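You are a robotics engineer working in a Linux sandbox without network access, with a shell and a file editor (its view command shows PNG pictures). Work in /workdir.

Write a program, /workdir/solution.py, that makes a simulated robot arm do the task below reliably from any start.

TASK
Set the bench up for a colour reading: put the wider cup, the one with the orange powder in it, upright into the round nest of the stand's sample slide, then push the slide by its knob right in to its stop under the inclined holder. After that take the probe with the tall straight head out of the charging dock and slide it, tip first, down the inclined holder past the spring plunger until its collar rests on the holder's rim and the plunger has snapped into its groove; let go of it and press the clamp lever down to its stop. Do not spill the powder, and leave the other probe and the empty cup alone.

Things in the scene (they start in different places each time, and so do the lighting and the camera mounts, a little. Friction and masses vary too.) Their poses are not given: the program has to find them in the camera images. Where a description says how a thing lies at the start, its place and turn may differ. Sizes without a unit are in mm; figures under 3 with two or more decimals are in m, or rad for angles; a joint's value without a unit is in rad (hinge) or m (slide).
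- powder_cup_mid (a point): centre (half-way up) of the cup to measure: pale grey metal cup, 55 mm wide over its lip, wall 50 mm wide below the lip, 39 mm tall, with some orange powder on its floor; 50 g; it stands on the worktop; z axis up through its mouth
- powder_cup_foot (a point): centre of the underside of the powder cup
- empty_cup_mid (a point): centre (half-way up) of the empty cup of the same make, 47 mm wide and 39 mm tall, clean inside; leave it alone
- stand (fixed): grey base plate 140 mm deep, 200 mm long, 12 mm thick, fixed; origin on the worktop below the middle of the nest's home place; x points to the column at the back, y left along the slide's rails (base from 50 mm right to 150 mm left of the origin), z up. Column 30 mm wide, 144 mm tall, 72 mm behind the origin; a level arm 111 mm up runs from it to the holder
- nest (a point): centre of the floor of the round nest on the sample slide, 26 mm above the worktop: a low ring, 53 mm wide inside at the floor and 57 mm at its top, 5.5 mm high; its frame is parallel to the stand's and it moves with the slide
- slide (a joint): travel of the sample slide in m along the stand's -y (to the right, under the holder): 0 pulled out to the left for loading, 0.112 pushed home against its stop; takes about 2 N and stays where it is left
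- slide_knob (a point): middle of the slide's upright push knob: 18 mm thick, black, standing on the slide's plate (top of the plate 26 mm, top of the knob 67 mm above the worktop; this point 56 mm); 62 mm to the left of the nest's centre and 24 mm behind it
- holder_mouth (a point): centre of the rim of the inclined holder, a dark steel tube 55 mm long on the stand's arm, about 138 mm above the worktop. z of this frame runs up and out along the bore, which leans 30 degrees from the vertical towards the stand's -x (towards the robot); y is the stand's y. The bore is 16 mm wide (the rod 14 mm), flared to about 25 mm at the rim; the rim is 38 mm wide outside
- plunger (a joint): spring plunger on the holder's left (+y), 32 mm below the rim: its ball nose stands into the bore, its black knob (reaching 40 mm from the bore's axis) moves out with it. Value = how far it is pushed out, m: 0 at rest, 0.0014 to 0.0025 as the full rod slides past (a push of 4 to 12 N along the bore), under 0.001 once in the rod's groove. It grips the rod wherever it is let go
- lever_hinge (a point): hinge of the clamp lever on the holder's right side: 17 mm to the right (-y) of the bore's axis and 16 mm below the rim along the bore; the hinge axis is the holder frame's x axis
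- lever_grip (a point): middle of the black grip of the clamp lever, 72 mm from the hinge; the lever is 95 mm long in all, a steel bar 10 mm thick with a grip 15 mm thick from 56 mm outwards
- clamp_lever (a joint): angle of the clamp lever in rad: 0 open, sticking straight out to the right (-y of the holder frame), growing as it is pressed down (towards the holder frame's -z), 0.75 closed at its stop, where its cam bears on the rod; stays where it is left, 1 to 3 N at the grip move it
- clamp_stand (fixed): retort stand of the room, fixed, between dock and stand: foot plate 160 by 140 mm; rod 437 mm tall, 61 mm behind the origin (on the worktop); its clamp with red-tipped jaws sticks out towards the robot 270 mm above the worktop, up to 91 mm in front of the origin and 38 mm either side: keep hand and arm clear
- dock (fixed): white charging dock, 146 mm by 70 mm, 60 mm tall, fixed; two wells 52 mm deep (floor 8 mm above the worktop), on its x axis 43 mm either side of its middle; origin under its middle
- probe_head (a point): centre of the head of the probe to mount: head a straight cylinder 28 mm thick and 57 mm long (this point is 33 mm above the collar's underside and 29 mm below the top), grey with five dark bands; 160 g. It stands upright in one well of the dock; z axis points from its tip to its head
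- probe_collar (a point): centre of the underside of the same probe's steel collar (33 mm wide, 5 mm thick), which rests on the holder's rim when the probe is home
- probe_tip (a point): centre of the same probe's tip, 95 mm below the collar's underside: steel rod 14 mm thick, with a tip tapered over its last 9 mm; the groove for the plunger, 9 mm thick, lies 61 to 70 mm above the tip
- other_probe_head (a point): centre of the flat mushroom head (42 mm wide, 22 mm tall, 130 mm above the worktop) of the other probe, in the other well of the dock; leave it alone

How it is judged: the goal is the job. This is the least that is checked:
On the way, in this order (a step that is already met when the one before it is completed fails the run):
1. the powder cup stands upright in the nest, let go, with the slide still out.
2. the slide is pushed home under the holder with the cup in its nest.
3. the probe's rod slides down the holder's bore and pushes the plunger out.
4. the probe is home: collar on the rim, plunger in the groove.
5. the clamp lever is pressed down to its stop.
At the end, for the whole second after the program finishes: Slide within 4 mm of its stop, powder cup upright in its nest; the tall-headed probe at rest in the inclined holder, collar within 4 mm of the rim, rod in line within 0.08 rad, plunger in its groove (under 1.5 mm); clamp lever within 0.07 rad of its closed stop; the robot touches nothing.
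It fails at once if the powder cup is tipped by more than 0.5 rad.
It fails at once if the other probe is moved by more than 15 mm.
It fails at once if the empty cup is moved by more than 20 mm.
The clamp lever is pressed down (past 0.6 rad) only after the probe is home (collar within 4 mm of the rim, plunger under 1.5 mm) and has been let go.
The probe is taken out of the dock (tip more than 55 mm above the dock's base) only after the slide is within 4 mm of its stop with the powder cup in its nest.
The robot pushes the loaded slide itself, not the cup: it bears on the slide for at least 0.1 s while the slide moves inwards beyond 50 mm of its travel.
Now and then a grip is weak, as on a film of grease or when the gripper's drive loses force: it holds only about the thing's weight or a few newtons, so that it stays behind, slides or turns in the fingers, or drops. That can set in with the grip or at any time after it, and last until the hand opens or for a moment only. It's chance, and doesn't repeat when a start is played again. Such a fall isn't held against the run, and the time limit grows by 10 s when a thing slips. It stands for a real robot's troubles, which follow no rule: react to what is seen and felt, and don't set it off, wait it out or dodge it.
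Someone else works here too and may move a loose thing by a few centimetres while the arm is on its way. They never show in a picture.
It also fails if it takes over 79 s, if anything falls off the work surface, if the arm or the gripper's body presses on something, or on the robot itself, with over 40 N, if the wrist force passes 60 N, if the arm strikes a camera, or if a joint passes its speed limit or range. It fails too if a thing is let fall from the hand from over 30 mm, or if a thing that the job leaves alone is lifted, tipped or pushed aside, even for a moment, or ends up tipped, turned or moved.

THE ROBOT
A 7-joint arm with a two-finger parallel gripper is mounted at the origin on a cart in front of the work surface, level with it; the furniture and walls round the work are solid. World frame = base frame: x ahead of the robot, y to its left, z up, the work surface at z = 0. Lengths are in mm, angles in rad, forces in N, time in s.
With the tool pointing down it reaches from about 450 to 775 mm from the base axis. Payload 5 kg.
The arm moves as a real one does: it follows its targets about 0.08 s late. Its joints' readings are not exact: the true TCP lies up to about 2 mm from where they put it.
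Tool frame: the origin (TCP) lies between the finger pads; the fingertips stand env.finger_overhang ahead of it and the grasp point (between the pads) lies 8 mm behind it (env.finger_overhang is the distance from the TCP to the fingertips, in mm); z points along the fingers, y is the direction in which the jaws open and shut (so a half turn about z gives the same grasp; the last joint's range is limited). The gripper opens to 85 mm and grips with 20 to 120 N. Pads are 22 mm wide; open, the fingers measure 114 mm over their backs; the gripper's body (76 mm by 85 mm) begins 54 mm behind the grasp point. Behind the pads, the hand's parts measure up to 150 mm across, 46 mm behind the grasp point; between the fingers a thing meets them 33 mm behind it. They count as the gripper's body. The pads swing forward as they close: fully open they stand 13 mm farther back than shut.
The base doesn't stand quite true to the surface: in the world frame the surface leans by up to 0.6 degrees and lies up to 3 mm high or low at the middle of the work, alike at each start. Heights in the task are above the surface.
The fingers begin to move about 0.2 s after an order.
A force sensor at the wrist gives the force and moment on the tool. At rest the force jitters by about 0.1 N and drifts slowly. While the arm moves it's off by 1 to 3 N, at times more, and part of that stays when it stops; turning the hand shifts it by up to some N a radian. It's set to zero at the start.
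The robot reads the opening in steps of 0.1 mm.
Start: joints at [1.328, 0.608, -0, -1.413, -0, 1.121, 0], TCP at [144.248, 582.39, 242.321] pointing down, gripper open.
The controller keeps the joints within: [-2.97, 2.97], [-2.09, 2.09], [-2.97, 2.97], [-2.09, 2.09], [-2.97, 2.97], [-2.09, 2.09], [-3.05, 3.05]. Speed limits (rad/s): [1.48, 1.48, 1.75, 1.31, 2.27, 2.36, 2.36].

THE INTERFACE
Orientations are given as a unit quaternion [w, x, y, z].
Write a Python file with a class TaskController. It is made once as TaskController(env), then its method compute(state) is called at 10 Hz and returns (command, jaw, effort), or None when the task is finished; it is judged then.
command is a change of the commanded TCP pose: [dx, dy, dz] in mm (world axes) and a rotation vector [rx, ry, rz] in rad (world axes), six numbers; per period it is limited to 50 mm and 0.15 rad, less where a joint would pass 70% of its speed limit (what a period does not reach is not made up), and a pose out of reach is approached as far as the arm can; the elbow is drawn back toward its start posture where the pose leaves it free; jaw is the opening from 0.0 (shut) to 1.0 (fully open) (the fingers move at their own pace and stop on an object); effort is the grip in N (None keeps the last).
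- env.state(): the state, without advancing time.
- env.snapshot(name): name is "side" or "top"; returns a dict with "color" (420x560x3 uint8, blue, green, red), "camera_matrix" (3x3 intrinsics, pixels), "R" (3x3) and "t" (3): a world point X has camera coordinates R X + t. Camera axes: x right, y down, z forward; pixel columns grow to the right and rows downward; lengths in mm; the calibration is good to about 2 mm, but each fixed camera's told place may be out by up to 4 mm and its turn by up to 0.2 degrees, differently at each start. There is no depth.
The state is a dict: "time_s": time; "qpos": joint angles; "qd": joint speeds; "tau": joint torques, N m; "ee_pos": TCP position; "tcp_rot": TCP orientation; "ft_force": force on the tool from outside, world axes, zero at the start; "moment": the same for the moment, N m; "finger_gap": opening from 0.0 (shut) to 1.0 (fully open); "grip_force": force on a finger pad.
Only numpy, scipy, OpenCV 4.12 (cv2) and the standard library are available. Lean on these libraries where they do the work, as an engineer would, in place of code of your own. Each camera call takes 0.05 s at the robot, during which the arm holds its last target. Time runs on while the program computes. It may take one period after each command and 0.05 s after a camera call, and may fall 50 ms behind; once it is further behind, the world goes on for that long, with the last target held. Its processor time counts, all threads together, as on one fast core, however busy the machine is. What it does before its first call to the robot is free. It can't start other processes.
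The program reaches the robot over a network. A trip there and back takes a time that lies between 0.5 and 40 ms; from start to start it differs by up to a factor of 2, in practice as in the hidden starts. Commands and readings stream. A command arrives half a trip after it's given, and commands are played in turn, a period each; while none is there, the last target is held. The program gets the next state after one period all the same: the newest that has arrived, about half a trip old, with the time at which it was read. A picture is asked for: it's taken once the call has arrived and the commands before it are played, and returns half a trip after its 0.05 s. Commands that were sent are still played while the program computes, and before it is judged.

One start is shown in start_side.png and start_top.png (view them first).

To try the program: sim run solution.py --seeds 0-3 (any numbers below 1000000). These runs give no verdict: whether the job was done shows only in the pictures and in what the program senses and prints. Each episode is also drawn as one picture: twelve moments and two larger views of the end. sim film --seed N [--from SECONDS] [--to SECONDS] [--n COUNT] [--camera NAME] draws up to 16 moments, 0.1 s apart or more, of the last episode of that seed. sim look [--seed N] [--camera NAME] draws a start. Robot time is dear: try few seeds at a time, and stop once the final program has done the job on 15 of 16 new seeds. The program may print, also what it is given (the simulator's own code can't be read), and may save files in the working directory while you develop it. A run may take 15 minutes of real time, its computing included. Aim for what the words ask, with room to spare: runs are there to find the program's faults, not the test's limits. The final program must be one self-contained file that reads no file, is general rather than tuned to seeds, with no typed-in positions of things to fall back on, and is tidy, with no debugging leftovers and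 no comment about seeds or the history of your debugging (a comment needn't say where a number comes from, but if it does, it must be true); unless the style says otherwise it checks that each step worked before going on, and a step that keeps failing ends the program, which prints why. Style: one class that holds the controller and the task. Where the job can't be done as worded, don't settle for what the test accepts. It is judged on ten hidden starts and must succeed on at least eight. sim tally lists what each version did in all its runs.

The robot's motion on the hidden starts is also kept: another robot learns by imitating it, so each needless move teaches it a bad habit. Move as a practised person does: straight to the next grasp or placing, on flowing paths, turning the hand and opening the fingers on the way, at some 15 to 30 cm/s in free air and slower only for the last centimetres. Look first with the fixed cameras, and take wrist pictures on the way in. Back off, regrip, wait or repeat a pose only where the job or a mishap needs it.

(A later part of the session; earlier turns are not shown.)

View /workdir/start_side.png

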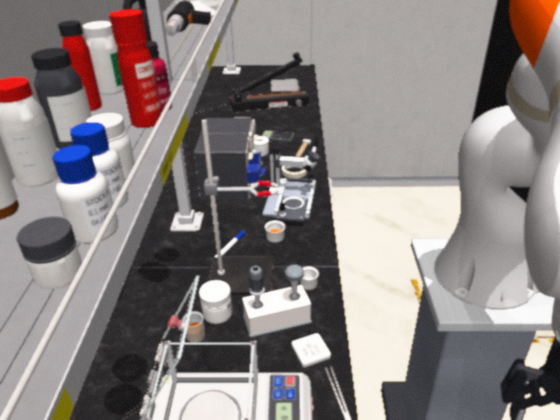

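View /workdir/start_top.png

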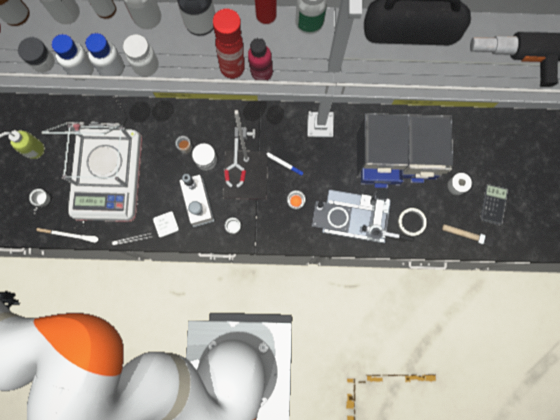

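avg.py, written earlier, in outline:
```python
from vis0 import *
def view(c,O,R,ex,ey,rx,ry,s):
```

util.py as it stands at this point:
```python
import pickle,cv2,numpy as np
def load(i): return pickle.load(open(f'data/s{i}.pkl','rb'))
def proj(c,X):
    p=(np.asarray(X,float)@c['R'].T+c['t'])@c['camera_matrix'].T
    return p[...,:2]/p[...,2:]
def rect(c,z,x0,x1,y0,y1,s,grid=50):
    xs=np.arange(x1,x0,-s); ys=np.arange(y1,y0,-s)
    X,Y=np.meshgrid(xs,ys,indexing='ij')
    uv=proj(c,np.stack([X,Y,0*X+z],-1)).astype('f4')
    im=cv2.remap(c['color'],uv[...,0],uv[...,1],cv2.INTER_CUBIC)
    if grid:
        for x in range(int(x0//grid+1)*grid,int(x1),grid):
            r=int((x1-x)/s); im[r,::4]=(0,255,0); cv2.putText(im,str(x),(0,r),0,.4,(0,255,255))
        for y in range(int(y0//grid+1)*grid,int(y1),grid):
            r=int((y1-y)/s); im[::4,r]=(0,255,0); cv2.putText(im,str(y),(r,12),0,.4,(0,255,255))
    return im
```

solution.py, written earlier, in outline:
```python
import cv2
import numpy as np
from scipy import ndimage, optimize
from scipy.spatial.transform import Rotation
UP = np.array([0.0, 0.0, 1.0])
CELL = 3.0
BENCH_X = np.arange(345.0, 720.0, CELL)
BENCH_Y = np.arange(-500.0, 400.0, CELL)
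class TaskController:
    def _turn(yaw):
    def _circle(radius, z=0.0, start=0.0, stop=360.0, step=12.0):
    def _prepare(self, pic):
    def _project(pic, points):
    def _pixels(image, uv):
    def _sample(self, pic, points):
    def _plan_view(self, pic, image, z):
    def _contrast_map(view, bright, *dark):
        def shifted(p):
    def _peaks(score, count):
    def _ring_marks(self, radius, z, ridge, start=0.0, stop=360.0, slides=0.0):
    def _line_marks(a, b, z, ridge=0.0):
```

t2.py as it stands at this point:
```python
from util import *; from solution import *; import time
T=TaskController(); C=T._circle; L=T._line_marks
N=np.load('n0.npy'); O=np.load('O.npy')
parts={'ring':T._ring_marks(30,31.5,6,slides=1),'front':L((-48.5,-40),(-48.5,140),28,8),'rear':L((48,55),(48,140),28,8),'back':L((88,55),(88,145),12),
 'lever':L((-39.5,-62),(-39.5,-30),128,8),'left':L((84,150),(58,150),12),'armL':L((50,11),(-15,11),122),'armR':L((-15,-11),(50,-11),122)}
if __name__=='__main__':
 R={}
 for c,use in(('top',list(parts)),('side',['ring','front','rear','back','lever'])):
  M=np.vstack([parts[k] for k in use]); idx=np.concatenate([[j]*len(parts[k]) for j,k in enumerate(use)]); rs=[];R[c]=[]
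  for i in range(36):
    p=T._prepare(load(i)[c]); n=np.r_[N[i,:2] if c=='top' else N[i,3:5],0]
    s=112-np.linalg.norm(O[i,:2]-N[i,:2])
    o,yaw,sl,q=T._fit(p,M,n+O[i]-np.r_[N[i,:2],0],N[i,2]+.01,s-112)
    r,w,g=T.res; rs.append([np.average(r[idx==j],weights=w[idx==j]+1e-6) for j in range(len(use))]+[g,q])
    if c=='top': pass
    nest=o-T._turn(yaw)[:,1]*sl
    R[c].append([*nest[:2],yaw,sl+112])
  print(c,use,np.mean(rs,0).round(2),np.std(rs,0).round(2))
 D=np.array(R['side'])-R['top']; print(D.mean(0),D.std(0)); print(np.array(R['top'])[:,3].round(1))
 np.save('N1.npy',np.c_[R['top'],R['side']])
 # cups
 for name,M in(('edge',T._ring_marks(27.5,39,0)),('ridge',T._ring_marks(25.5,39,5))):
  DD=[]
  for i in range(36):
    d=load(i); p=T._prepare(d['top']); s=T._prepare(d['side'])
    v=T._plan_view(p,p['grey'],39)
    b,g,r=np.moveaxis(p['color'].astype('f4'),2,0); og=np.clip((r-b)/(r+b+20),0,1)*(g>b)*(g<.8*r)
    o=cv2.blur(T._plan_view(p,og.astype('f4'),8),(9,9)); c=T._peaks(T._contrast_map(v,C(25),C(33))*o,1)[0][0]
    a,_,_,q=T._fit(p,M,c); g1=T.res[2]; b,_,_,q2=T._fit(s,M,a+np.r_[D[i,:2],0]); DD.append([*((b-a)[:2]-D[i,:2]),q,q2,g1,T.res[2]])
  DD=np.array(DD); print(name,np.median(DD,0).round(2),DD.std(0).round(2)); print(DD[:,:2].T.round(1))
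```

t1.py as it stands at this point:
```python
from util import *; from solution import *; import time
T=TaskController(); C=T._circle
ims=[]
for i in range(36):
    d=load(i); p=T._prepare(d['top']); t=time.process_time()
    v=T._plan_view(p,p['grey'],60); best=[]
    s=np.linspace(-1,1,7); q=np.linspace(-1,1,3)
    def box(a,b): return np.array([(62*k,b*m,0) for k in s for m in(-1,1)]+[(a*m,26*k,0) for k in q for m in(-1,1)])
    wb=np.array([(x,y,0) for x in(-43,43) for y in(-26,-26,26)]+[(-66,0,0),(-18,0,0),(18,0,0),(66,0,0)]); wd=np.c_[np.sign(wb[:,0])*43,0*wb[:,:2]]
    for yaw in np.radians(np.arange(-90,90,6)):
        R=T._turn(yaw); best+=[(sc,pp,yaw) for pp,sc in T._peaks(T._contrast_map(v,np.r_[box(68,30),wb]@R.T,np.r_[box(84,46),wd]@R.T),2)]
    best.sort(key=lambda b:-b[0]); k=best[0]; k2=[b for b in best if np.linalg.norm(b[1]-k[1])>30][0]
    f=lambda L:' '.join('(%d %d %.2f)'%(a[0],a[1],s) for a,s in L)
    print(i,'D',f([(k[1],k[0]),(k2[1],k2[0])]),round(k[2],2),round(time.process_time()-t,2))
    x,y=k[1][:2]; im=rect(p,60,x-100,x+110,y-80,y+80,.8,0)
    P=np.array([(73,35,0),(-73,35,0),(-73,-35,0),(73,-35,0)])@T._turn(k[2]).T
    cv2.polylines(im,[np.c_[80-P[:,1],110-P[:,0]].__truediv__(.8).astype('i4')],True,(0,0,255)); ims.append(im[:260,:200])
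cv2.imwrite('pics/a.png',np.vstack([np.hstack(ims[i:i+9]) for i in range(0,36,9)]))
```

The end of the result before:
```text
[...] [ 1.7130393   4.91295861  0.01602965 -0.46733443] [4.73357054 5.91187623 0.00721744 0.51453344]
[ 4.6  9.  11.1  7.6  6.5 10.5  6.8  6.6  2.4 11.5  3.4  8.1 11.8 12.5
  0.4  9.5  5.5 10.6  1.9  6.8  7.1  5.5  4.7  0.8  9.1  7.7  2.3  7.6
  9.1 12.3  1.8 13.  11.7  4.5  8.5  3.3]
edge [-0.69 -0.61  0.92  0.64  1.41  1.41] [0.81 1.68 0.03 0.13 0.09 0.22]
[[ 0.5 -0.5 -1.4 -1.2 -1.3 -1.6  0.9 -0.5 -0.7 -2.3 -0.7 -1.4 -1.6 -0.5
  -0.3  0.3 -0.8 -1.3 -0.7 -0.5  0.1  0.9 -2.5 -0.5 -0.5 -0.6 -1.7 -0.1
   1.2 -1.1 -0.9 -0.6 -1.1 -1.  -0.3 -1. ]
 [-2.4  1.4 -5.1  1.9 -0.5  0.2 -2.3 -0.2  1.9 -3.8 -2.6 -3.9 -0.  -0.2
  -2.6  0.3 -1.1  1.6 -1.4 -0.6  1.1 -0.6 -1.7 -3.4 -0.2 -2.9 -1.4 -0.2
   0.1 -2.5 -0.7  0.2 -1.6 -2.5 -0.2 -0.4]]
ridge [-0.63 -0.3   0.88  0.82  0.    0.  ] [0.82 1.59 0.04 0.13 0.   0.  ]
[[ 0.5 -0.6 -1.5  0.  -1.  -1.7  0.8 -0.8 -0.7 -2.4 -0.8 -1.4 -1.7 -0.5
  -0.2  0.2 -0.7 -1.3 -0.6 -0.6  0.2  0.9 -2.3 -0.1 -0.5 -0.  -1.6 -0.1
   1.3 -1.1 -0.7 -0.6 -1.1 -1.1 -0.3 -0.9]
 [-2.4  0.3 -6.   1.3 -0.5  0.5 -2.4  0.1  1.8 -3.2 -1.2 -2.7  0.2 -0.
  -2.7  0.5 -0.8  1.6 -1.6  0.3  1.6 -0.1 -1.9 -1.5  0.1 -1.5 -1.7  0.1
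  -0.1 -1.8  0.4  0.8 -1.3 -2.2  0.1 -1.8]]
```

```bash
cd /workdir; cat > t3.py <<'E'
from t2 import *
from avg import view,grid,E3
N1=np.load('N1.npy'); print((N1[:,2]-N[:,2]).mean(),(N1[:,6]-N[:,2]).mean())
ims=[]
for k,z in(('top',28),('top',128),('side',28),('side',128)):
    rx,ry=(-80,110),(-130,200); n=N1[:,:4] if k=='top' else N1[:,4:]
    m=np.mean([view(load(i)[k],np.r_[n[i,:2],z]-T._turn(n[i,2])[:,1]*(112-n[i,3]),T._turn(n[i,2]),E3[0],E3[1],rx,ry,.35) for i in range(36)],0)
    ims.append(grid(m,rx,ry,.35))
cv2.imwrite('pics/a.png',np.vstack([np.hstack(ims[:2]),np.hstack(ims[2:])]))
E
python t3.py
```

View /workdir/pics/a.png

```text
0.01025240456555434 0.02628205210838748
```

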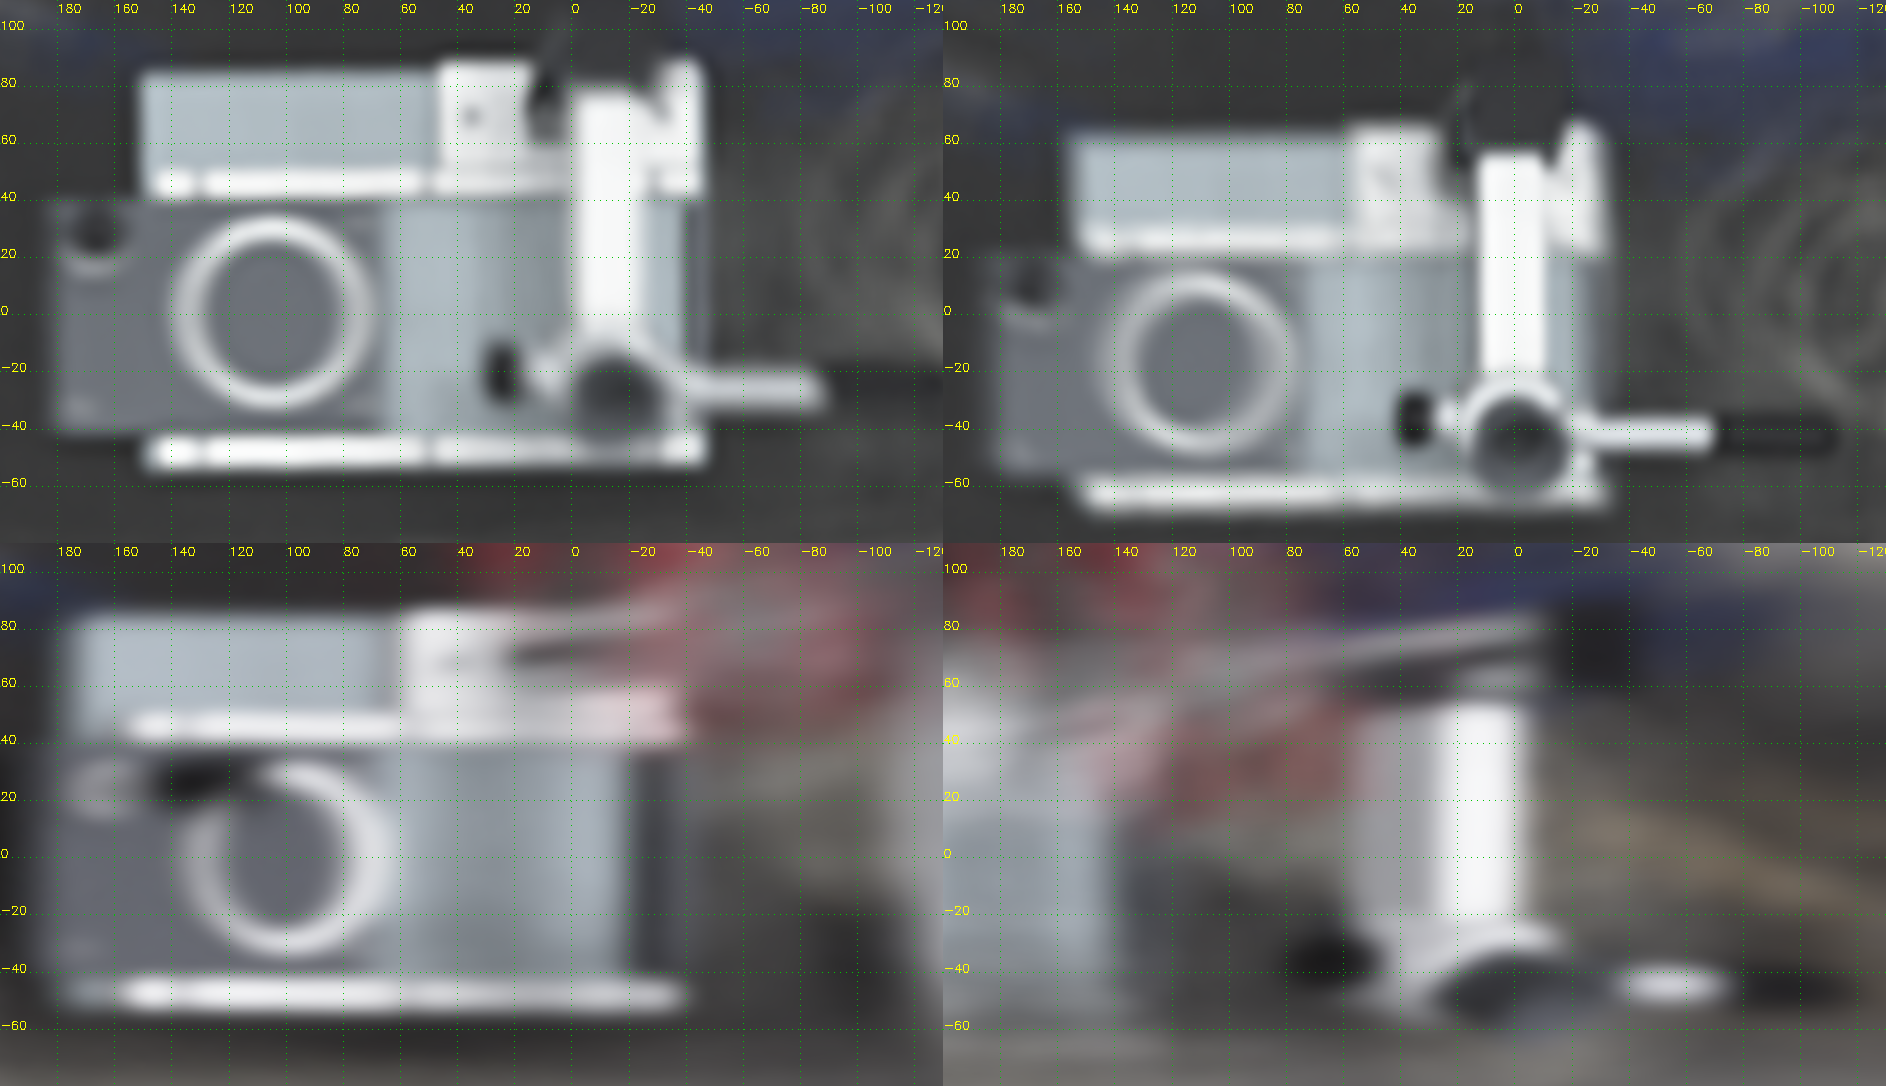

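```bash
cd /workdir; python - <<'E'
s=open('t2.py').read()
a=s.index("parts=");b=s.index("if __name__")
s=s[:a]+"""parts={'ring':T._ring_marks(29.7,31.5,6,slides=1),'front':L((-47.5,25),(-47.5,140),26,8),'front2':L((-47.5,-42),(-47.5,-30),26,8),'rear':L((47,55),(47,140),26,8),'back':L((88,55),(88,145),12),
 'left':L((84,150),(58,150),12),'armL':L((50,11),(-15,11),122),'armR':L((-15,-11),(50,-11),122),'front3':L((-47.5,-30),(-47.5,25),26,8)}
"""+s[b:]
s=s.replace("('top',list(parts))","('top',list(parts)[:-1])").replace("'back','lever'","'back','front2','front3'")
s=s[:s.index(" # cups")]
open('t2.py','w').write(s)
E
python t2.py; python t3.py
```

```text
top ['ring', 'front', 'front2', 'rear', 'back', 'left', 'armL', 'armR'] [-0.06 -0.19  0.01 -0.34  0.19 -0.18 -0.05 -0.16  0.25  0.81] [0.1  0.18 0.33 0.18 0.12 0.36 0.2  0.14 0.22 0.03]
side ['ring', 'front', 'rear', 'back', 'front2', 'front3'] [-0.42  0.18 -0.59  0.02  0.15  0.03  0.17  0.74] [0.15 0.16 0.22 0.05 0.47 0.23 0.35 0.04]
[ 1.23572064  4.88761347  0.01068515 -0.31330365] [4.80481335e+00 5.90970106e+00 4.86564603e-03 4.10220807e-01]
[ 4.6  8.9 10.9  7.5  6.3 10.4  6.7  6.5  2.4 11.3  3.3  7.9 11.8 12.4
  0.3  9.3  5.4 10.5  1.8  6.7  6.6  5.2  4.6  0.9  9.   7.7  2.3  7.4
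  9.  12.2  1.  12.5 11.7  4.4  8.5  3.2]
0.013835333748169844 0.02452048802229268
```

```bash
cd /workdir; cp solution.py vis_part.py; sed -i 's/from solution import/from vis_part import/' t1.py t2.py; cat > solution.py <<'E'
"""Set the bench up for a colour reading: load the cup, push the slide, mount and clamp the probe.

Lengths are in mm.  A hand pose is [x, y, z, lean_x, lean_y, yaw, pitch]: the grasp point, the lean
of the held thing from the vertical (a rotation vector), its turn about its own axis, and the
tilt of the hand against it about the jaw axis.
"""
import cv2
import numpy as np
from scipy import interpolate, ndimage, optimize
from scipy.spatial.transform import Rotation

UP = np.array([0.0, 0.0, 1.0])
PERIOD = 0.1

# Arm and hand.
SHOULDER = 360.0 * UP
UPPER_ARM, FOREARM = 420.0, 400.0
HAND = 280.0                    # wrist centre to grasp point
GRASP_TO_TCP = 8.0
FOLDED = 415.0                  # least distance from shoulder to wrist
JOINT_SPEEDS = 0.55 * np.array([1.48, 1.48, 1.31, 2.27, 2.36, 2.36])    # all but joint 3
FULL_OPENING = 85.0
SPEED, TURN_RATE, ACCELERATION = 280.0, 1.1, 700.0
MARGIN = 18.0                   # clearance that paths aim for
SHELF_X, SHELF_Z = 705.0, 395.0  # the arm stays in front of or below the room's shelf

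# Plan view of the worktop within the arm's reach.
CELL = 3.0
BENCH_X = np.arange(345.0, 720.0, CELL)
BENCH_Y = np.arange(-500.0, 400.0, CELL)

# The things, each in its own frame.
CUP_RADIUS, CUP_HEIGHT, CUP_GRASP = 27.5, 39.0, 34.0
NEST_FLOOR, TRAVEL = 26.0, 112.0
KNOB = np.array([24.0, 62.0, 0.0])
MOUTH = np.array([-47.5, 0.0, 138.0])
BORE_LEAN = np.radians(30.0)
PROBE_TOP, COLLAR_IN_DOCK, ROD = 165.0, 103.0, 95.0
PROBE_GRASP = 40.0              # above the collar's underside
CLAMP_HEIGHT = 270.0


class StepFailed(Exception):
    """A step cannot be completed; the message says why."""


class TaskController:
    def __init__(self, env):
        self.env = env
        self.state = env.state()
        self.fingertip = env.finger_overhang + GRASP_TO_TCP
        frame = Rotation.from_quat(self.state['tcp_rot'], scalar_first=True).as_matrix()
        self.pose = np.r_[self._felt_position(), 0, 0, np.arctan2(frame[1, 0], frame[0, 0]), 0]
        self.opening, self.effort = FULL_OPENING, 30.0
        self.steps = self._task()

    def compute(self, state):
        self.state = state
        try:
            return next(self.steps, None)
        except StepFailed as failure:
            print('Stopped:', failure)
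            return None

    # ------------------------------------------------------------------ the task

    def _task(self):
        self._survey()
        yield from self._load_cup()
        yield from self._push_slide()
        yield from self._mount_probe()
        yield from self._press_lever()

    def _load_cup(self):
        grasp, place = self._choose_cup_grasp()
        hover = self._moved(grasp, 42 * UP)
        yield from self._travel(hover, self._obstacles(), arrive=10 * UP, opening=72)
        self._look('side')
        yield from self._line(grasp, 120)
        yield from self._grip(25)
        above = self._moved(place, 16 * UP)
        self.cup = None
        yield from self._travel(above, self._obstacles(), leave=8 * UP, arrive=4 * UP, held='cup')
        yield from self._hold(1)
        self._look('side')
        yield from self._line(self._moved(place, 6 * UP), 60)
        yield from self._feel(-UP, 12, 8, 4)
        self.opening = 70
        yield from self._hold(4)
        self.cup = self._on_slide([0, 0, NEST_FLOOR])

    def _push_slide(self):
        inward = -self._turn(self.stand_yaw)[:, 1]
        start = self.pose.copy()
        start[:3] = self._on_slide(KNOB + [0, 28, 64])
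        start[6] = 0
        yield from self._travel(start, self._obstacles(), leave=22 * UP, arrive=12 * UP, opening=0, delay=0.35)
        self._look('side')
        yield from self._line(self._moved(start, inward * (8 + self.nest_out - 10)), 120)
        yield from self._feel(inward, 22, 10, 9)
        self.nest_out = 0.0
        self.cup = self._on_slide([0, 0, NEST_FLOOR])

    def _mount_probe(self):
        grasp, home = self._choose_probe_grasp()
        axis = self._frames(grasp)[1][:, 2]
        outward = self._turn(self.stand_yaw)[:, 1]
        yield from self._travel(grasp, self._obstacles(probe=False), leave=10 * outward, arrive=-55 * axis, opening=52)
        yield from self._grip(60)
        self._look('side')
        bore = self._holder()[1][:, 2]
        self.probe = None
        yield from self._travel(self._moved(home, (ROD + 12) * bore), self._obstacles(), leave=58 * UP, arrive=5 * bore, held='probe')
        yield from self._hold(2)
        self._look('side')
        self._look('top')
        yield from self._feel(-bore, 115, 15, 20)
        self._look('side')
        self.opening = 50
        yield from self._hold(5)

    def _press_lever(self):
        yield from self._line(self._moved(self.pose, -60 * self._frames(self.pose)[1][:, 2]), 150)
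        self._look('side')

    # ------------------------------------------------------------------ choosing grasps

    def _choose_cup_grasp(self):
        """The grasp and set-down poses with room to spare and the least turning."""
        yaw, pitch = (a.ravel() for a in np.meshgrid(np.radians(np.arange(-90, 181, 15)),
                                                     np.radians(np.arange(-25, 26, 5))))
        place_yaw = self.stand_yaw + np.where(yaw + pitch > 0, 0.5, -0.5) * np.pi
        grasps = self._poses(self.cup + CUP_GRASP * UP, 0, 0, yaw, pitch)
        places = self._poses(self._on_slide([0, 0, NEST_FLOOR + CUP_GRASP]), 0, 0, place_yaw, pitch)
        things = self._obstacles(cup=False)
        room = np.min([self._room(poses, things, 72) for poses in
                       (grasps, places, self._moved(grasps, 40 * UP))], axis=0)
        turning = np.abs(yaw - self.pose[5]) / 3 + np.abs(yaw - place_yaw) + 3 * np.abs(pitch)
        best = np.argmax(np.minimum(room, 14) - 2 * turning)
        if room[best] < 0:
            raise StepFailed('there is no room to grasp the powder cup')
        return grasps[best], places[best]

    def _choose_probe_grasp(self):
        """The poses at the dock and at the holder; the hand tilts against the probe as reach demands."""
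        yaw, pitch, flip = (a.ravel() for a in np.meshgrid(np.radians(np.arange(-180, 181, 15)),
                                                           np.radians(np.arange(0, 31, 5)), [0, 1]))
        mouth, holder = self._holder()
        lean = -BORE_LEAN * holder[:, 1]
        home_yaw = self.stand_yaw + np.pi * flip * np.sign(self.pose[5])
        pitch = pitch * (1 - 2 * flip)
        grasps = self._poses(self.probe + PROBE_GRASP * UP, 0, 0, yaw, pitch)
        homes = self._poses(mouth + PROBE_GRASP * holder[:, 2], lean[0], lean[1], home_yaw, pitch)
        things = self._obstacles(probe=False)
        room = np.min([self._room(poses, things, 52) for poses in
                       (grasps, self._moved(grasps, 60 * UP), homes, self._moved(homes, 110 * holder[:, 2]))], axis=0)
        turning = np.abs(yaw - self.pose[5]) + 1.1 * np.abs(yaw - home_yaw) + 3 * np.abs(pitch)
        best = np.argmax(np.minimum(room, 16) - 2 * turning)
        if room[best] < 0:
            raise StepFailed('there is no room to grasp the probe')
        return grasps[best], homes[best]

    # ------------------------------------------------------------------ the scene

    def _on_stand(self, point):
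        return self.stand + self._turn(self.stand_yaw) @ point

    def _on_slide(self, point):
        return self._on_stand(np.add(point, [0, self.nest_out, 0]))

    def _holder(self):
        """The centre of the holder's rim and the holder's frame."""
        return self._on_stand(MOUTH), Rotation.from_euler('ZY', [self.stand_yaw, -BORE_LEAN]).as_matrix()

    def _obstacles(self, cup=True, probe=True):
        """Upright prisms: x, y, yaw, half length, half width, corner radius, bottom, top."""
        def prism(centre, top, radius=0, half=(0, 0), yaw=0, bottom=-50):
            return [centre[0], centre[1], yaw, *half, radius, bottom, top]

        def part(x, y, top, **shape):
            return prism(self._on_stand([x, y, 0]), top, yaw=self.stand_yaw, **shape)

        things = [
            prism([900, 0], 0, half=(600, 2000)),
            prism([SHELF_X + 200, 0], 900, half=(200, 2000), bottom=SHELF_Z),
            prism(self.clamp + [4, 0, 0], CLAMP_HEIGHT + 8, 34, (0, 4), bottom=CLAMP_HEIGHT - 8),
            prism(self.clamp + [80, 0, 0], CLAMP_HEIGHT + 10, 10, (50, 0), bottom=CLAMP_HEIGHT - 10),
            prism(self.clamp + [122, -8, 0], 437, 20),
            prism(self.dock, 60, half=(73, 35), yaw=self.dock_yaw),
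            prism(self.other_probe, 141, 22),
            prism(self.empty_cup, CUP_HEIGHT, 24),
            part(18, 50, 28, half=(70, 100)),
            part(0, self.nest_out + 18, NEST_FLOOR, half=(42, 58)),
            part(KNOB[0], KNOB[1] + self.nest_out, 67, radius=9),
            part(72, 0, 144, half=(17, 17)),
            part(15, 0, 124, half=(42, 12), bottom=98),
            part(-42, 0, 147, radius=21, bottom=85),
            part(-33, 25, 120, radius=9, half=(0, 6), bottom=100),
            part(-41, -65, 132, radius=8, half=(0, 40), bottom=116),
        ]
        if cup and self.cup is not None:
            things.append(prism(self.cup, self.cup[2] + CUP_HEIGHT, CUP_RADIUS))
        if probe and self.probe is not None:
            things.append(prism(self.probe, PROBE_TOP, 17))
        return np.array(things)

    # ------------------------------------------------------------------ seeing

    def _survey(self):
        """Find everything in the first two pictures."""
        top, side = self._look('top'), self._look('side')
        self.stand, self.stand_yaw, self.nest_out = self._find_stand(top)
        self.cup = self._find_powder_cup(top)
        if self.cup is None:
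            raise StepFailed('the powder cup is not to be seen')
        self.empty_cup = self._find_empty_cup(top)
        self.dock, self.dock_yaw = self._find_dock(top)
        self.probe, self.other_probe = self._find_probes(top)
        self.clamp = self._find_clamp(top)

        nest = self._on_slide([0, 0, 0])
        marks = self._stand_marks(False)
        start = self._best_shift(side, nest, self._circle(30, 31.5), self._circle(22, 31.5), 21)[0]
        origin, yaw, out, _ = self._fit(side, marks, self.stand + start - nest, self.stand_yaw, self.nest_out)
        self.side_nest = origin + out * self._turn(yaw)[:, 1]
        self.top_error = np.zeros(3)
        self._shift_scene((self.side_nest - nest) * [0.5, 0.3, 0])

    def _shift_scene(self, shift):
        """Apply a correction of the top camera's error to all that it has located."""
        self.top_error = self.top_error - shift
        for name in ('stand', 'cup', 'empty_cup', 'dock', 'probe', 'other_probe', 'clamp'):
            if getattr(self, name) is not None:
                setattr(self, name, getattr(self, name) + shift)

    def _stand_marks(self, from_above):
        line = self._line_marks
        marks = [self._ring_marks(29.7, 31.5, 6, slides=1), line((-47.5, 25), (-47.5, 140), 26, 8),
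                 line((-47.5, -42), (-47.5, -30), 26, 8), line((47, 55), (47, 140), 26, 8),
                 line((88, 55), (88, 145), 12)]
        if from_above:
            marks += [line((84, 150), (58, 150), 12), line((50, 11), (-15, 11), 122),
                      line((-15, -11), (50, -11), 122)]
        return np.vstack(marks)

    def _find_stand(self, top):
        """The stand's origin and yaw, and how far the nest stands out from the origin."""
        ring = self._contrast_map(self._plan_view(top, top['grey'], 31), *map(self._circle, (30, 22, 38)))
        nest, score = self._peaks(ring, 1)[0]
        if score < 1.4:
            raise StepFailed('the nest is not to be seen')

        def stripe(points, across, yaw):
            mid, a, b = (self._sample(top, nest + (points + k * across) @ self._turn(yaw).T) for k in (0, -1, 1))
            return np.mean(mid - (a + b) / 2)

        rails = np.vstack([np.linspace([-47.5, -140, 26], [-47.5, 30, 26], 40),
                           np.linspace([47, -50, 26], [47, 30, 26], 20)])
        yaw = max(np.arange(-0.8, 0.8, 0.02), key=lambda a: stripe(rails, np.array([9, 0, 0]), a))
        out = max(np.arange(70.0, 120.0, 2), key=lambda y: stripe(
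            np.linspace([-10, -y, 122], [50, -y, 122], 12), np.array([0, 15, 0]), yaw))
        return self._fit(top, self._stand_marks(True), nest - out * self._turn(yaw)[:, 1], yaw, out)[:3]

    @staticmethod
    def _orange(pic):
        blue, green, red = np.moveaxis(pic['color'].astype(np.float32), 2, 0)
        return np.clip((red - blue) / (red + blue + 20), 0, 1) * (green > blue) * (green < 0.8 * red)

    def _find_powder_cup(self, top):
        powder = cv2.blur(self._plan_view(top, self._orange(top), 8), (9, 9))
        lip = self._contrast_map(self._plan_view(top, top['grey'], CUP_HEIGHT), self._circle(25), self._circle(33))
        centre, score = self._peaks(lip * powder, 1)[0]
        return self._fit(top, self._ring_marks(25.5, CUP_HEIGHT, 5), centre)[0] if score > 0.9 else None

    def _find_empty_cup(self, top):
        disc = self._contrast_map(self._plan_view(top, top['grey'], CUP_HEIGHT), self._circle(20), self._circle(30))
        centres = [centre for centre, _ in self._peaks(disc, 30) if np.linalg.norm((centre - self.cup)[:2]) > 40]
        return self._fit(top, self._ring_marks(23.5, CUP_HEIGHT, 0), centres[0])[0]

    def _find_dock(self, top):
        """A white oblong with two dark wells."""
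        def outline(a, b):
            return ([(x, b * k, 0) for x in np.linspace(-62, 62, 7) for k in (-1, 1)]
                    + [(a * k, y, 0) for y in (-26, 0, 26) for k in (-1, 1)])

        beside = [(x, y, 0) for x in (-43, 43) for y in (-26, 26)] + [(x, 0, 0) for x in (-66, -18, 18, 66)]
        bright = np.array(outline(68, 30) + beside)
        dark = np.array(outline(84, 46) + [(43 * np.sign(x), 0, 0) for x, _, _ in beside])
        view = self._plan_view(top, top['grey'], 60)
        centre, score, yaw = max(
            (self._peaks(self._contrast_map(view, bright @ self._turn(a).T, dark @ self._turn(a).T), 1)[0] + (a,)
             for a in np.radians(np.arange(-90, 90, 6))), key=lambda found: found[1])
        if score < 2.2:
            raise StepFailed('the dock is not to be seen')
        corners = [(73, -35), (73, 35), (-73, 35), (-73, -35)]
        marks = np.vstack([self._line_marks(corners[k - 1], corners[k], 60) for k in range(4)])
        return self._fit(top, marks, centre, yaw)[:2]

    def _find_probes(self, top):
        """The tall probe's collar and the other probe's well: only the tall head has a dark spot on top."""
        wells = [self.dock + k * 43 * self._turn(self.dock_yaw)[:, 0] for k in (-1, 1)]
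        spots = [self._best_shift(top, well, self._circle(9, PROBE_TOP), self._circle(1.5, PROBE_TOP), 6, 0.5)
                 for well in wells]
        tall = int(spots[1][1] > spots[0][1])
        self.spots = spots, wells
        return spots[tall][0] + COLLAR_IN_DOCK * UP, wells[1 - tall]

    def _find_clamp(self, top):
        """The point on the worktop below the middle of the clamp's red jaws."""
        blue, green, red = np.moveaxis(self._plan_view(top, top['color'], CLAMP_HEIGHT).astype(np.float32), 2, 0)
        jaws = ((red > 2 * green + 10) & (red > 1.6 * blue) & (blue > 0.8 * green)).astype(np.float32)
        centre, share = self._peaks(cv2.blur(jaws, (27, 17)), 1)[0]
        if share < 0.02:
            raise StepFailed('the clamp of the retort stand is not to be seen')
        i, j = np.nonzero(jaws)
        points = np.c_[BENCH_X[i], BENCH_Y[j], np.zeros(len(i))]
        return points[np.linalg.norm(points - centre, axis=1) < 60].mean(axis=0)

    # ------------------------------------------------------------------ picture tools

    def _look(self, camera):
        pic = self.env.snapshot(camera)
        pic['mono'] = pic['color'].astype(np.float32).mean(axis=2)
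        pic['grey'] = np.sqrt(pic['mono'])      # evens out contrast between light and shadow
        return pic

    @staticmethod
    def _project(pic, points):
        p = (points @ pic['R'].T + pic['t']) @ pic['camera_matrix'].T
        return p[..., :2] / p[..., 2:]

    def _sample(self, pic, points, layer='grey'):
        uv = self._project(pic, points)
        return ndimage.map_coordinates(pic[layer], [uv[..., 1], uv[..., 0]], order=1, mode='nearest')

    def _plan_view(self, pic, image, z):
        grid = np.stack(np.meshgrid(BENCH_X, BENCH_Y, [z], indexing='ij'), -1)[:, :, 0]
        return cv2.remap(image, self._project(pic, grid).astype(np.float32), None, cv2.INTER_LINEAR)

    @staticmethod
    def _contrast_map(view, bright, *dark):
        """For each cell, how far the points at the bright offsets outshine those at the dark ones."""
        pad, (rows, cols) = 32, view.shape
        wide = np.pad(view, pad, mode='edge')

        def shifted(offset):
            i, j = np.rint(offset[:2] / CELL).astype(int) + pad
            return wide[i:i + rows, j:j + cols]

        return sum(np.clip(shifted(b) - np.max([shifted(d) for d in ds], axis=0), -3, 3)
                   for b, *ds in zip(bright, *dark)) / len(bright)

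    @staticmethod
    def _peaks(score, count):
        i, j = np.nonzero(score == cv2.dilate(score, np.ones((15, 15), np.uint8)))
        return [(np.array([BENCH_X[i[k]], BENCH_Y[j[k]], 0.0]), score[i[k], j[k]])
                for k in np.argsort(-score[i, j])[:count]]

    def _best_shift(self, pic, centre, bright, dark, reach, step=1.5):
        """The place near centre, at its height, where the bright points most outshine the dark ones."""
        steps = np.arange(-reach, reach + 0.1, step)
        places = centre + np.stack(np.meshgrid(steps, steps, [0]), -1).reshape(-1, 1, 3)
        contrast = self._sample(pic, places + bright) - self._sample(pic, places + dark)
        score = np.clip(contrast, -4, 4).mean(axis=1)
        return places[score.argmax(), 0], score.max()

    @staticmethod
    def _circle(radius, z=0.0, start=0.0, stop=360.0, step=12.0):
        a = np.radians(np.arange(start, stop, step))
        return np.c_[radius * np.cos(a), radius * np.sin(a), np.full(len(a), z)]

    def _ring_marks(self, radius, z, ridge, start=0.0, stop=360.0, slides=0.0):
        out = self._circle(1.0, 0.0, start, stop, 7.5)
        return np.c_[radius * out + z * UP, out, np.tile([ridge, slides], (len(out), 1))]

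    @staticmethod
    def _line_marks(a, b, z, ridge=0.0):
        a, b = np.array([*a, z], float), np.array([*b, z], float)
        length = np.linalg.norm(b - a)
        points = np.linspace(a, b, int(length / 4) + 2)
        return np.c_[points, np.tile([*np.cross(b - a, UP) / length, ridge, 0.0], (len(points), 1))]

    def _fit(self, pic, marks, origin, yaw=0.0, slide=0.0):
        """Fit a thing's marks to a picture; returns origin, yaw, slide and the share of marks seen.

        A mark is a point, its outward normal, the half width of the bright ridge there (0 for an
        edge that is bright inside), and whether it moves with the slide.
        """
        origin = np.array(origin, float)
        ridge, slides = marks[:, 6:7], marks[:, 7]
        span = np.where(ridge > 0, ridge, 2.5)
        for reach in (6.0, 4.0, 3.0, 3.0):
            turn = self._turn(yaw)
            arm = marks[:, :3] @ turn.T + np.outer(slides * slide, turn[:, 1])
            out = marks[:, 3:6] @ turn.T
            steps = np.arange(-reach, reach + 0.1, 0.25)
            inner, mid, outer = (self._sample(pic, origin + arm[:, None] + (steps + k * span)[..., None] * out[:, None],
                                              'mono') for k in (-1, 0, 1))
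            response = np.where(ridge > 0, mid - (inner + outer) / 2, inner - outer)
            peak = response.max(axis=1)
            crest = np.clip(response - 0.7 * peak[:, None], 0, None) + 1e-9
            miss = crest @ steps / crest.sum(axis=1)
            seen = np.clip(peak / 25 - 0.2, 0, 1) * (np.abs(steps[response.argmax(axis=1)]) < reach)
            # Unknowns: x, y, yaw, slide, and the bloom that fattens bright things.
            rows = np.c_[out[:, :2], np.cross(arm, out)[:, 2] / 100, slides * marks[:, 4], ridge == 0]
            move = np.zeros(5)
            for _ in range(4):
                weight = seen / (1 + ((miss - rows @ move) / (0.35 * reach)) ** 2)
                move = np.linalg.solve(rows.T * weight @ rows + np.diag([0.05] * 4 + [3]), rows.T * weight @ miss)
            origin[:2] += move[:2]
            yaw += move[2] / 100
            slide += move[3]
        return origin, yaw, slide, weight.mean()

    # ------------------------------------------------------------------ geometry and planning

    @staticmethod
    def _turn(yaw):
        return Rotation.from_rotvec(yaw * UP).as_matrix()

    @staticmethod
    def _poses(position, *angles):
        angles = np.stack(np.broadcast_arrays(*angles), -1)
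        return np.concatenate([np.broadcast_to(position, angles.shape[:-1] + (3,)), angles], axis=-1)

    @staticmethod
    def _moved(pose, shift):
        return pose + np.r_[shift, 0, 0, 0, 0]

    @staticmethod
    def _frames(poses):
        """The frames of the held thing and of the tool."""
        lean, yaw, pitch = poses[..., 3:6] * [1, 1, 0], poses[..., 5:6], poses[..., 6:7]
        thing = Rotation.from_rotvec(lean) * Rotation.from_rotvec(yaw * UP)
        return thing.as_matrix(), (thing * Rotation.from_rotvec(pitch * [0, 1, 0])).as_matrix() * [1, -1, -1]

    @staticmethod
    def _arm(poses, tool):
        """Wrist centres, forearm directions and joint angles (without joint 3) with the elbow up."""
        wrist = poses[:, :3] - HAND * tool[:, :, 2]
        line = wrist - SHOULDER
        reach = np.clip(np.linalg.norm(line, axis=1), 100, UPPER_ARM + FOREARM - 1)
        q1 = np.arctan2(line[:, 1], line[:, 0])
        q4 = np.arccos((reach ** 2 - UPPER_ARM ** 2 - FOREARM ** 2) / (2 * UPPER_ARM * FOREARM))
        q2 = (np.arctan2(np.hypot(line[:, 0], line[:, 1]), line[:, 2])
              - np.arctan2(FOREARM * np.sin(q4), UPPER_ARM + FOREARM * np.cos(q4)))
        forearm = Rotation.from_euler('ZY', np.c_[q1, q2 + q4]).as_matrix()
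        m = forearm.transpose(0, 2, 1) @ tool
        joints = np.c_[q1, q2, q4, np.arctan2(m[:, 1, 2], m[:, 0, 2]), np.arccos(np.clip(m[:, 2, 2], -1, 1)),
                       np.arctan2(-m[:, 2, 1], m[:, 2, 0])]
        return wrist, forearm[:, :, 2], joints

    def _clearances(self, poses, things, opening, held=None):
        """For each pose, the room of each sphere of hand, wrist and load, and that left in the joints."""
        thing, tool = self._frames(poses)
        wrist, forearm, joints = self._arm(poses, tool)
        half = opening / 2
        hand = np.array([(0, k * y, z, r) for k in (-1, 1) for y, z, r in (
            (half + 4, 6, 12), (half + 5, -12, 12), (0.8 * half + 19, -34, 17), (0.25 * half + 44, -58, 20))]
            + [(x, y, -72, 22) for x in (-18, 18) for y in (-24, 24)]
            + [(0, 0, -105, 46), (0, 0, -145, 46), (0, 0, -199, 60), (0, 0, -HAND, 80)])
        load = {None: np.zeros((0, 4)),
                'cup': np.c_[self._circle(16, 10 - CUP_GRASP, step=60), np.full(6, 11)],
                'probe': np.array([(0, 0, -PROBE_GRASP - z, r) for z, r in ((0, 17), (30, 9), (60, 9), (87, 8))])}[held]
        hinge = np.cross(forearm, tool[:, :, 2])
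        hinge /= np.linalg.norm(hinge, axis=1, keepdims=True) + 1e-6
        centres = np.concatenate([poses[:, None, :3] + hand[:, :3] @ tool.transpose(0, 2, 1),
                                  poses[:, None, :3] + load[:, :3] @ thing.transpose(0, 2, 1),
                                  wrist[:, None] + np.stack([45 * hinge, -45 * hinge, -90 * forearm], 1)], axis=1)
        radii = np.r_[hand[:, 3], load[:, 3], 55, 55, 65]

        x, y, z = centres.astype(np.float32).transpose(2, 0, 1)[:, None]
        cx, cy, yaw, length, width, corner, bottom, top = things.astype(np.float32).T[:, :, None, None]
        x, y = x - cx, y - cy

        def outside(a, b):
            return np.sqrt(np.maximum(a, 0) ** 2 + np.maximum(b, 0) ** 2) + np.minimum(np.maximum(a, b), 0)

        flat = outside(np.abs(x * np.cos(yaw) + y * np.sin(yaw)) - length,
                       np.abs(y * np.cos(yaw) - x * np.sin(yaw)) - width) - corner
        gaps = outside(flat, np.maximum(z - top, bottom - z)).min(axis=0) - radii
        return np.c_[gaps, np.linalg.norm(wrist - SHOULDER, axis=1) - FOLDED,
                     150 * (joints[:, 4] - 0.15), 60 * (3.0 - np.abs(joints[:, 5]))]

    def _room(self, poses, things, opening, held=None):
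        return self._clearances(poses, things, opening, held).min(axis=1)

    def _plan(self, start, goal, leave, arrive, things, opening, held):
        """A short, smooth B-spline from start to goal that keeps clear, tangent to leave and arrive."""
        count = 9
        knots = np.r_[0, 0, 0, np.linspace(0, 1, count - 2), 1, 1, 1]
        spline = interpolate.BSpline(knots, np.eye(count), 3)
        basis = spline(np.linspace(0.03, 0.97, 28))
        distance = np.linalg.norm(goal[:3] - start[:3])
        handle = min(18.0, 0.12 * distance)

        # A control point is a position and the share of the turn made by then, scaled to mm.
        scale = max(150 * np.linalg.norm(goal[3:] - start[3:]), 10.0)
        points = np.linspace([*start[:3], 0], [*goal[:3], scale], count - 2)[[0, *range(count - 2), -1]]
        points[1, :3] += handle * leave / (np.linalg.norm(leave) + 1e-9)
        points[-2, :3] += handle * arrive / (np.linalg.norm(arrive) + 1e-9)
        points[2:-2, 2] += 20
        if (start[1] - self.clamp[1]) * (goal[1] - self.clamp[1]) < 0:
            near = np.abs(points[2:-2, 1] - self.clamp[1]) < 130
            points[2:-2, 0][near] = np.minimum(points[2:-2, 0][near], self.clamp[0] - 110)
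        first, second = np.diff(np.eye(count), axis=0), np.diff(np.eye(count), 2, axis=0)
        stiffness = first.T @ first + second.T @ second

        def poses(samples):
            return np.c_[samples[:, :3], start[3:] + samples[:, 3:] / scale * (goal[3:] - start[3:])]

        def cost(free):
            points[2:-2] = free.reshape(-1, 4)
            nudged = (basis @ points + 0.3 * np.eye(5, 4, -1)[:, None]).reshape(-1, 4)
            gaps = self._clearances(poses(nudged), things, opening, held)
            crowding = (np.clip(MARGIN - gaps, 0, None) ** 2 + 10 * np.clip(6 - gaps, 0, None) ** 2).sum(axis=1)
            crowding = 0.1 * distance * crowding.reshape(5, -1)
            slope = 2 * stiffness @ points + basis.T @ ((crowding[1:] - crowding[0]) / 0.3).T
            return np.sum(points * (stiffness @ points)) + crowding[0].sum(), slope[2:-2].ravel()

        best = optimize.minimize(cost, points[2:-2].flatten(), jac=True, method='L-BFGS-B',
                                 options={'maxfun': 45, 'ftol': 1e-4})
        points[2:-2] = best.x.reshape(-1, 4)
        path = poses(spline(np.linspace(0, 1, 90)) @ points)
        self.plan_room = self._room(path, things, opening, held).min()
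        return path

    # ------------------------------------------------------------------ moving and feeling

    def _felt_position(self):
        tool = Rotation.from_quat(self.state['tcp_rot'], scalar_first=True).as_matrix()
        return self.state['ee_pos'] - GRASP_TO_TCP * tool[:, 2]

    def _gap(self):
        return self.state['finger_gap'] * FULL_OPENING

    def _command(self, pose):
        """The order that takes the commanded pose to the given one within a period."""
        old, new = self._frames(np.array([self.pose, pose]))[1]
        shift = pose[:3] - self.pose[:3] + GRASP_TO_TCP * (new[:, 2] - old[:, 2])
        self.pose = pose.copy()
        return np.r_[shift, Rotation.from_matrix(new @ old.T).as_rotvec()], self.opening / FULL_OPENING, self.effort

    def _hold(self, periods):
        for _ in range(periods):
            yield self._command(self.pose)

    def _timed(self, path, speeds):
        """The path's poses at each period, within the limits of speed, acceleration and joint speed."""
        moves = np.diff(path, axis=0) * [1, 1, 1, 150, 150, 150, 150]
        lengths = np.linalg.norm(moves, axis=1) + 1e-9
        joints = np.unwrap(self._arm(path, self._frames(path)[1])[2], axis=0)
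        least = np.max([np.linalg.norm(moves[:, :3], axis=1) / speeds,
                        np.linalg.norm(moves[:, 3:], axis=1) / 150 / TURN_RATE,
                        np.max(np.abs(np.diff(joints, axis=0)) / JOINT_SPEEDS, axis=1)], axis=0) + 1e-9
        bend = np.linalg.norm(np.diff(moves / lengths[:, None], axis=0), axis=1) / lengths[1:] + 1e-9
        v = np.r_[0, np.minimum((lengths / least)[1:], np.sqrt(1.5 * ACCELERATION / bend)), 0]
        for k in range(1, len(v)):
            v[k] = min(v[k], np.sqrt(v[k - 1] ** 2 + 2 * ACCELERATION * lengths[k - 1]))
        for k in range(len(v) - 2, -1, -1):
            v[k] = min(v[k], np.sqrt(v[k + 1] ** 2 + 2 * ACCELERATION * lengths[k]))
        times = np.r_[0, np.cumsum(2 * lengths / (v[1:] + v[:-1]))]
        ticks = np.linspace(0, times[-1], int(np.ceil(times[-1] / PERIOD)) + 1)[1:]
        return interpolate.interp1d(times, path, axis=0)(ticks)

    def _line(self, goal, speed):
        for pose in self._timed(np.linspace(self.pose, goal, 30), speed):
            yield self._command(pose)

    def _travel(self, goal, things, leave=np.zeros(3), arrive=np.zeros(3), opening=None, delay=0.0, held=None):
        """Go straight along leave, on a free curve to goal + arrive, and straight in to the goal."""
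        start, end = self._moved(self.pose, leave), self._moved(goal, arrive)
        width = self._gap() if opening is None else opening
        curve = self._plan(start, end, leave, arrive, things, width, held)
        head = np.linspace(self.pose, start, int(np.ceil(np.linalg.norm(leave) / 2)), endpoint=False)
        tail = np.linspace(goal, end, int(np.ceil(np.linalg.norm(arrive) / 2)), endpoint=False)[::-1]
        speeds = np.r_[np.full(len(head), 150), np.full(len(curve) - 1, SPEED), np.full(len(tail), 130)]
        for k, pose in enumerate(self._timed(np.vstack([head, curve, tail]), speeds)):
            if opening is not None and k * PERIOD >= delay:
                self.opening = opening
            yield self._command(pose)

    def _grip(self, effort):
        self.opening, self.effort = 0, effort
        yield from self._hold(10)

    def _feel(self, direction, distance, speed, force):
        yield from self._hold(2)
        rest = self.state['ft_force'].copy()
        for _ in range(int(distance / speed / PERIOD)):
            if np.linalg.norm(rest - self.state['ft_force']) > force:
                break
            yield self._command(self._moved(self.pose, direction * speed * PERIOD))
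        yield from self._hold(4)
E
cat > off.py <<'E'
# offline kinematic dry run with a fake robot
import sys,time; from util import *; import solution as S
from scipy.spatial.transform import Rotation as Ro
class Env:
    finger_overhang=11.
    def __init__(s,i):
        s.d=load(i); s.st={k:(np.array(v) if np.ndim(v) else v) for k,v in load(0)['state'].items()}
    def state(s): return s.st
    def snapshot(s,n): return dict(s.d[n])
if __name__=='__main__':
  for i in range(36):
    e=Env(i); T=S.TaskController(e); P=[]; rooms=[]; mx=[]
    op=T._plan
    def pl(*a,**k):
        r=op(*a,**k); rooms.append(int(T.plan_room)); return r
    T._plan=pl; ch=[]
    for nm in('_choose_cup_grasp','_choose_probe_grasp'):
        def w(f=getattr(T,nm)):
            r=f(); ch.append(np.degrees([r[0][5],r[0][6],r[1][5]]).round().astype(int).tolist()); return r
        setattr(T,nm,w)
    while True:
        t=time.process_time(); c=T.compute(e.st); t=time.process_time()-t
        if t>.03: mx.append(round(t,2))
        if c is None: break
        P.append(T.pose); e.st['finger_gap']=max(c[1],.4)
    print(i,len(P),rooms,ch,mx,[round(float(s[1]),1) for s in T.spots[0]],(T.clamp+T.top_error).round()[:2],T.empty_cup.round()[:2])
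E
OMP_NUM_THREADS=1 python off.py
```

```text
0 312 [17, 7, -6, 13, -7] [[90, 5, 81], [90, -10, 171]] [0.4, 0.1, 0.05, 0.1, 0.08] [1.4, 3.9] [547.  10.] [440. -54.]
1 307 [14, 7, -6, 13, 4] [[120, 15, 95], [15, 0, 5]] [0.3, 0.07, 0.05, 0.08, 0.1] [4.0, 0.0] [541.  15.] [459. -69.]
2 310 [30, 7, -7, 13, -7] [[75, 0, 82], [75, -20, 172]] [0.2, 0.05, 0.06, 0.07, 0.06] [1.1, 3.8] [548.  12.] [477. -15.]
3 302 [16, 7, -6, 13, 4] [[105, 10, 89], [75, 20, -1]] [0.25, 0.08, 0.06, 0.1, 0.09] [0.7, 3.9] [543.   9.] [398. 104.]
4 304 [16, 7, -6, 13, -7] [[105, 15, 82], [165, -5, 172]] [0.33, 0.06, 0.05, 0.1, 0.12] [4.0, 0.0] [539.  11.] [407. 147.]
5 314 [17, 7, -7, 13, -7] [[90, 0, 85], [75, -10, 175]] [0.28, 0.07, 0.05, 0.09, 0.08] [0.6, 4.0] [542.  10.] [426. -20.]
6 308 [29, 7, -7, 13, 4] [[60, 0, 87], [105, 20, -3]] [0.27, 0.05, 0.05, 0.1, 0.14] [0.8, 3.7] [545.  10.] [448.   2.]
7 306 [18, 7, -7, 13, 4] [[75, 0, 84], [0, 10, -6]] [0.3, 0.07, 0.05, 0.11, 0.09] [4.0, 0.0] [546.  12.] [450. -46.]
8 310 [19, 7, -7, 13, 4] [[75, 0, 92], [15, 0, 2]] [0.33, 0.08, 0.05, 0.1, 0.18] [0.8, 4.0] [542.   9.] [442. -24.]
9 301 [10, 7, -6, 13, 4] [[135, 15, 92], [15, 10, 2]] [0.36, 0.09, 0.06, 0.1, 0.09] [1.1, 4.0] [549.  11.] [407.  58.]
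10 304 [17, 7, -6, 13, 4] [[90, 20, 83], [0, 5, -7]] [0.41, 0.06, 0.05, 0.16, 0.07] [3.9, 0.1] [544.  12.] [408. -66.]
11 311 [16, 7, -7, 13, -7] [[75, 0, 81], [165, -5, 171]] [0.31, 0.1, 0.04, 0.07, 0.12] [3.9, 0.9] [537.   9.] [461.  56.]
12 307 [16, 7, -6, 13, 4] [[75, -5, 83], [0, 5, -7]] [0.28, 0.11, 0.05, 0.1, 0.1] [3.9, 0.1] [544.  12.] [481.  83.]
13 302 [17, 7, -6, 13, 4] [[90, 10, 85], [0, 5, -5]] [0.38, 0.07, 0.08, 0.1, 0.1] [3.6, 0.0] [546.  10.] [402. 120.]
14 311 [17, 7, -6, 13, 4] [[90, 5, 93], [15, 0, 3]] [0.37, 0.12, 0.05, 0.07, 0.08] [4.0, 0.1] [541.  16.] [450. -34.]
15 304 [13, 7, -6, 13, -7] [[60, 5, 82], [165, -10, 172]] [0.25, 0.04, 0.04, 0.16, 0.12] [3.7, 0.0] [543.  13.] [407.  81.]
16 306 [17, 7, -6, 13, 4] [[105, 25, 86], [0, 0, -4]] [0.23, 0.09, 0.04, 0.09, 0.09] [4.0, 0.0] [542.   7.] [399.  43.]
17 306 [22, 7, -6, 13, 4] [[60, -5, 86], [0, 0, -4]] [0.32, 0.06, 0.04, 0.07, 0.07] [3.7, 0.0] [540.  12.] [422. -18.]
18 308 [15, 7, -7, 13, -7] [[75, 0, 82], [165, -10, 172]] [0.21, 0.08, 0.04, 0.07, 0.09] [4.0, 0.1] [544.  15.] [416.   8.]
19 303 [15, 7, -6, 13, -7] [[60, -10, 82], [165, -20, 172]] [0.25, 0.06, 0.04, 0.06, 0.09] [3.6, 0.0] [546.  16.] [444.  60.]
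20 310 [16, 7, -6, 9, 4] [[75, -10, 89], [60, 10, -1]] [0.24, 0.09, 0.05, 0.08, 0.13] [0.1, 3.4] [542.   5.] [427. -82.]
21 306 [17, 7, -7, 13, 4] [[75, 0, 83], [60, 10, -7]] [0.25, 0.04, 0.04, 0.09, 0.07] [1.3, 3.2] [547.  12.] [397.  53.]
22 309 [14, 7, -6, 13, 4] [[135, 15, 90], [0, 0, 0]] [0.24, 0.06, 0.05, 0.05, 0.08] [4.0, 0.0] [543.   8.] [455. -73.]
23 306 [15, 7, -6, 13, -7] [[75, -5, 82], [165, -10, 172]] [0.26, 0.06, 0.04, 0.1, 0.12] [4.0, 0.1] [545.   7.] [439. -79.]
24 326 [17, 7, -7, 13, -8] [[90, 0, 89], [75, -5, 179]] [0.25, 0.11, 0.04, 0.08, 0.09] [0.5, 4.0] [540.  17.] [401.  97.]
25 308 [16, 7, -6, 13, 4] [[90, 10, 86], [60, 15, -4]] [0.22, 0.06, 0.05, 0.07, 0.06] [1.0, 3.8] [540.   9.] [410. -67.]
26 310 [17, 7, -7, 13, 4] [[90, 0, 91], [15, 0, 1]] [0.23, 0.05, 0.04, 0.1, 0.11] [3.5, 1.8] [540.  13.] [448.  77.]
27 305 [17, 7, -6, 11, 4] [[90, -10, 86], [0, 15, -4]] [0.29, 0.05, 0.05, 0.14, 0.08] [4.0, 0.1] [546.   9.] [444.  79.]
28 305 [17, 7, -7, 13, -7] [[75, 0, 82], [165, -10, 172]] [0.22, 0.07, 0.04, 0.09, 0.09] [4.0, 0.1] [543.  15.] [468. -50.]
29 306 [15, 7, -6, 13, 4] [[90, -5, 85], [0, 0, -5]] [0.28, 0.07, 0.05, 0.06, 0.08] [4.0, 0.0] [540.  11.] [471.  38.]
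30 317 [17, 7, -6, 13, -7] [[75, -5, 90], [90, -5, 180]] [0.22, 0.06, 0.04, 0.09, 0.07] [1.2, 3.8] [539.   6.] [429.  21.]
31 304 [16, 7, -6, 13, 4] [[90, -5, 88], [0, 0, -2]] [0.26, 0.06, 0.04, 0.07, 0.07] [3.6, 0.6] [549.  12.] [430.  84.]
32 318 [17, 7, -6, 13, -7] [[60, -5, 86], [105, -5, 176]] [0.24, 0.11, 0.04, 0.08, 0.07] [1.1, 4.0] [545.  17.] [438.  90.]
33 311 [16, 7, -6, 13, 4] [[45, -10, 85], [0, 0, -5]] [0.23, 0.07, 0.04, 0.06, 0.08] [4.0, -0.0] [544.  10.] [413. -91.]
34 307 [23, 7, -6, 13, 4] [[90, 10, 91], [75, 15, 1]] [0.22, 0.06, 0.05, 0.07, 0.06] [1.6, 3.4] [541.   3.] [408. -41.]
35 315 [17, 7, -7, 13, 4] [[90, 0, 95], [15, 0, 5]] [0.26, 0.09, 0.04, 0.08, 0.08] [1.5, 3.8] [542.  11.] [413.  80.]
```

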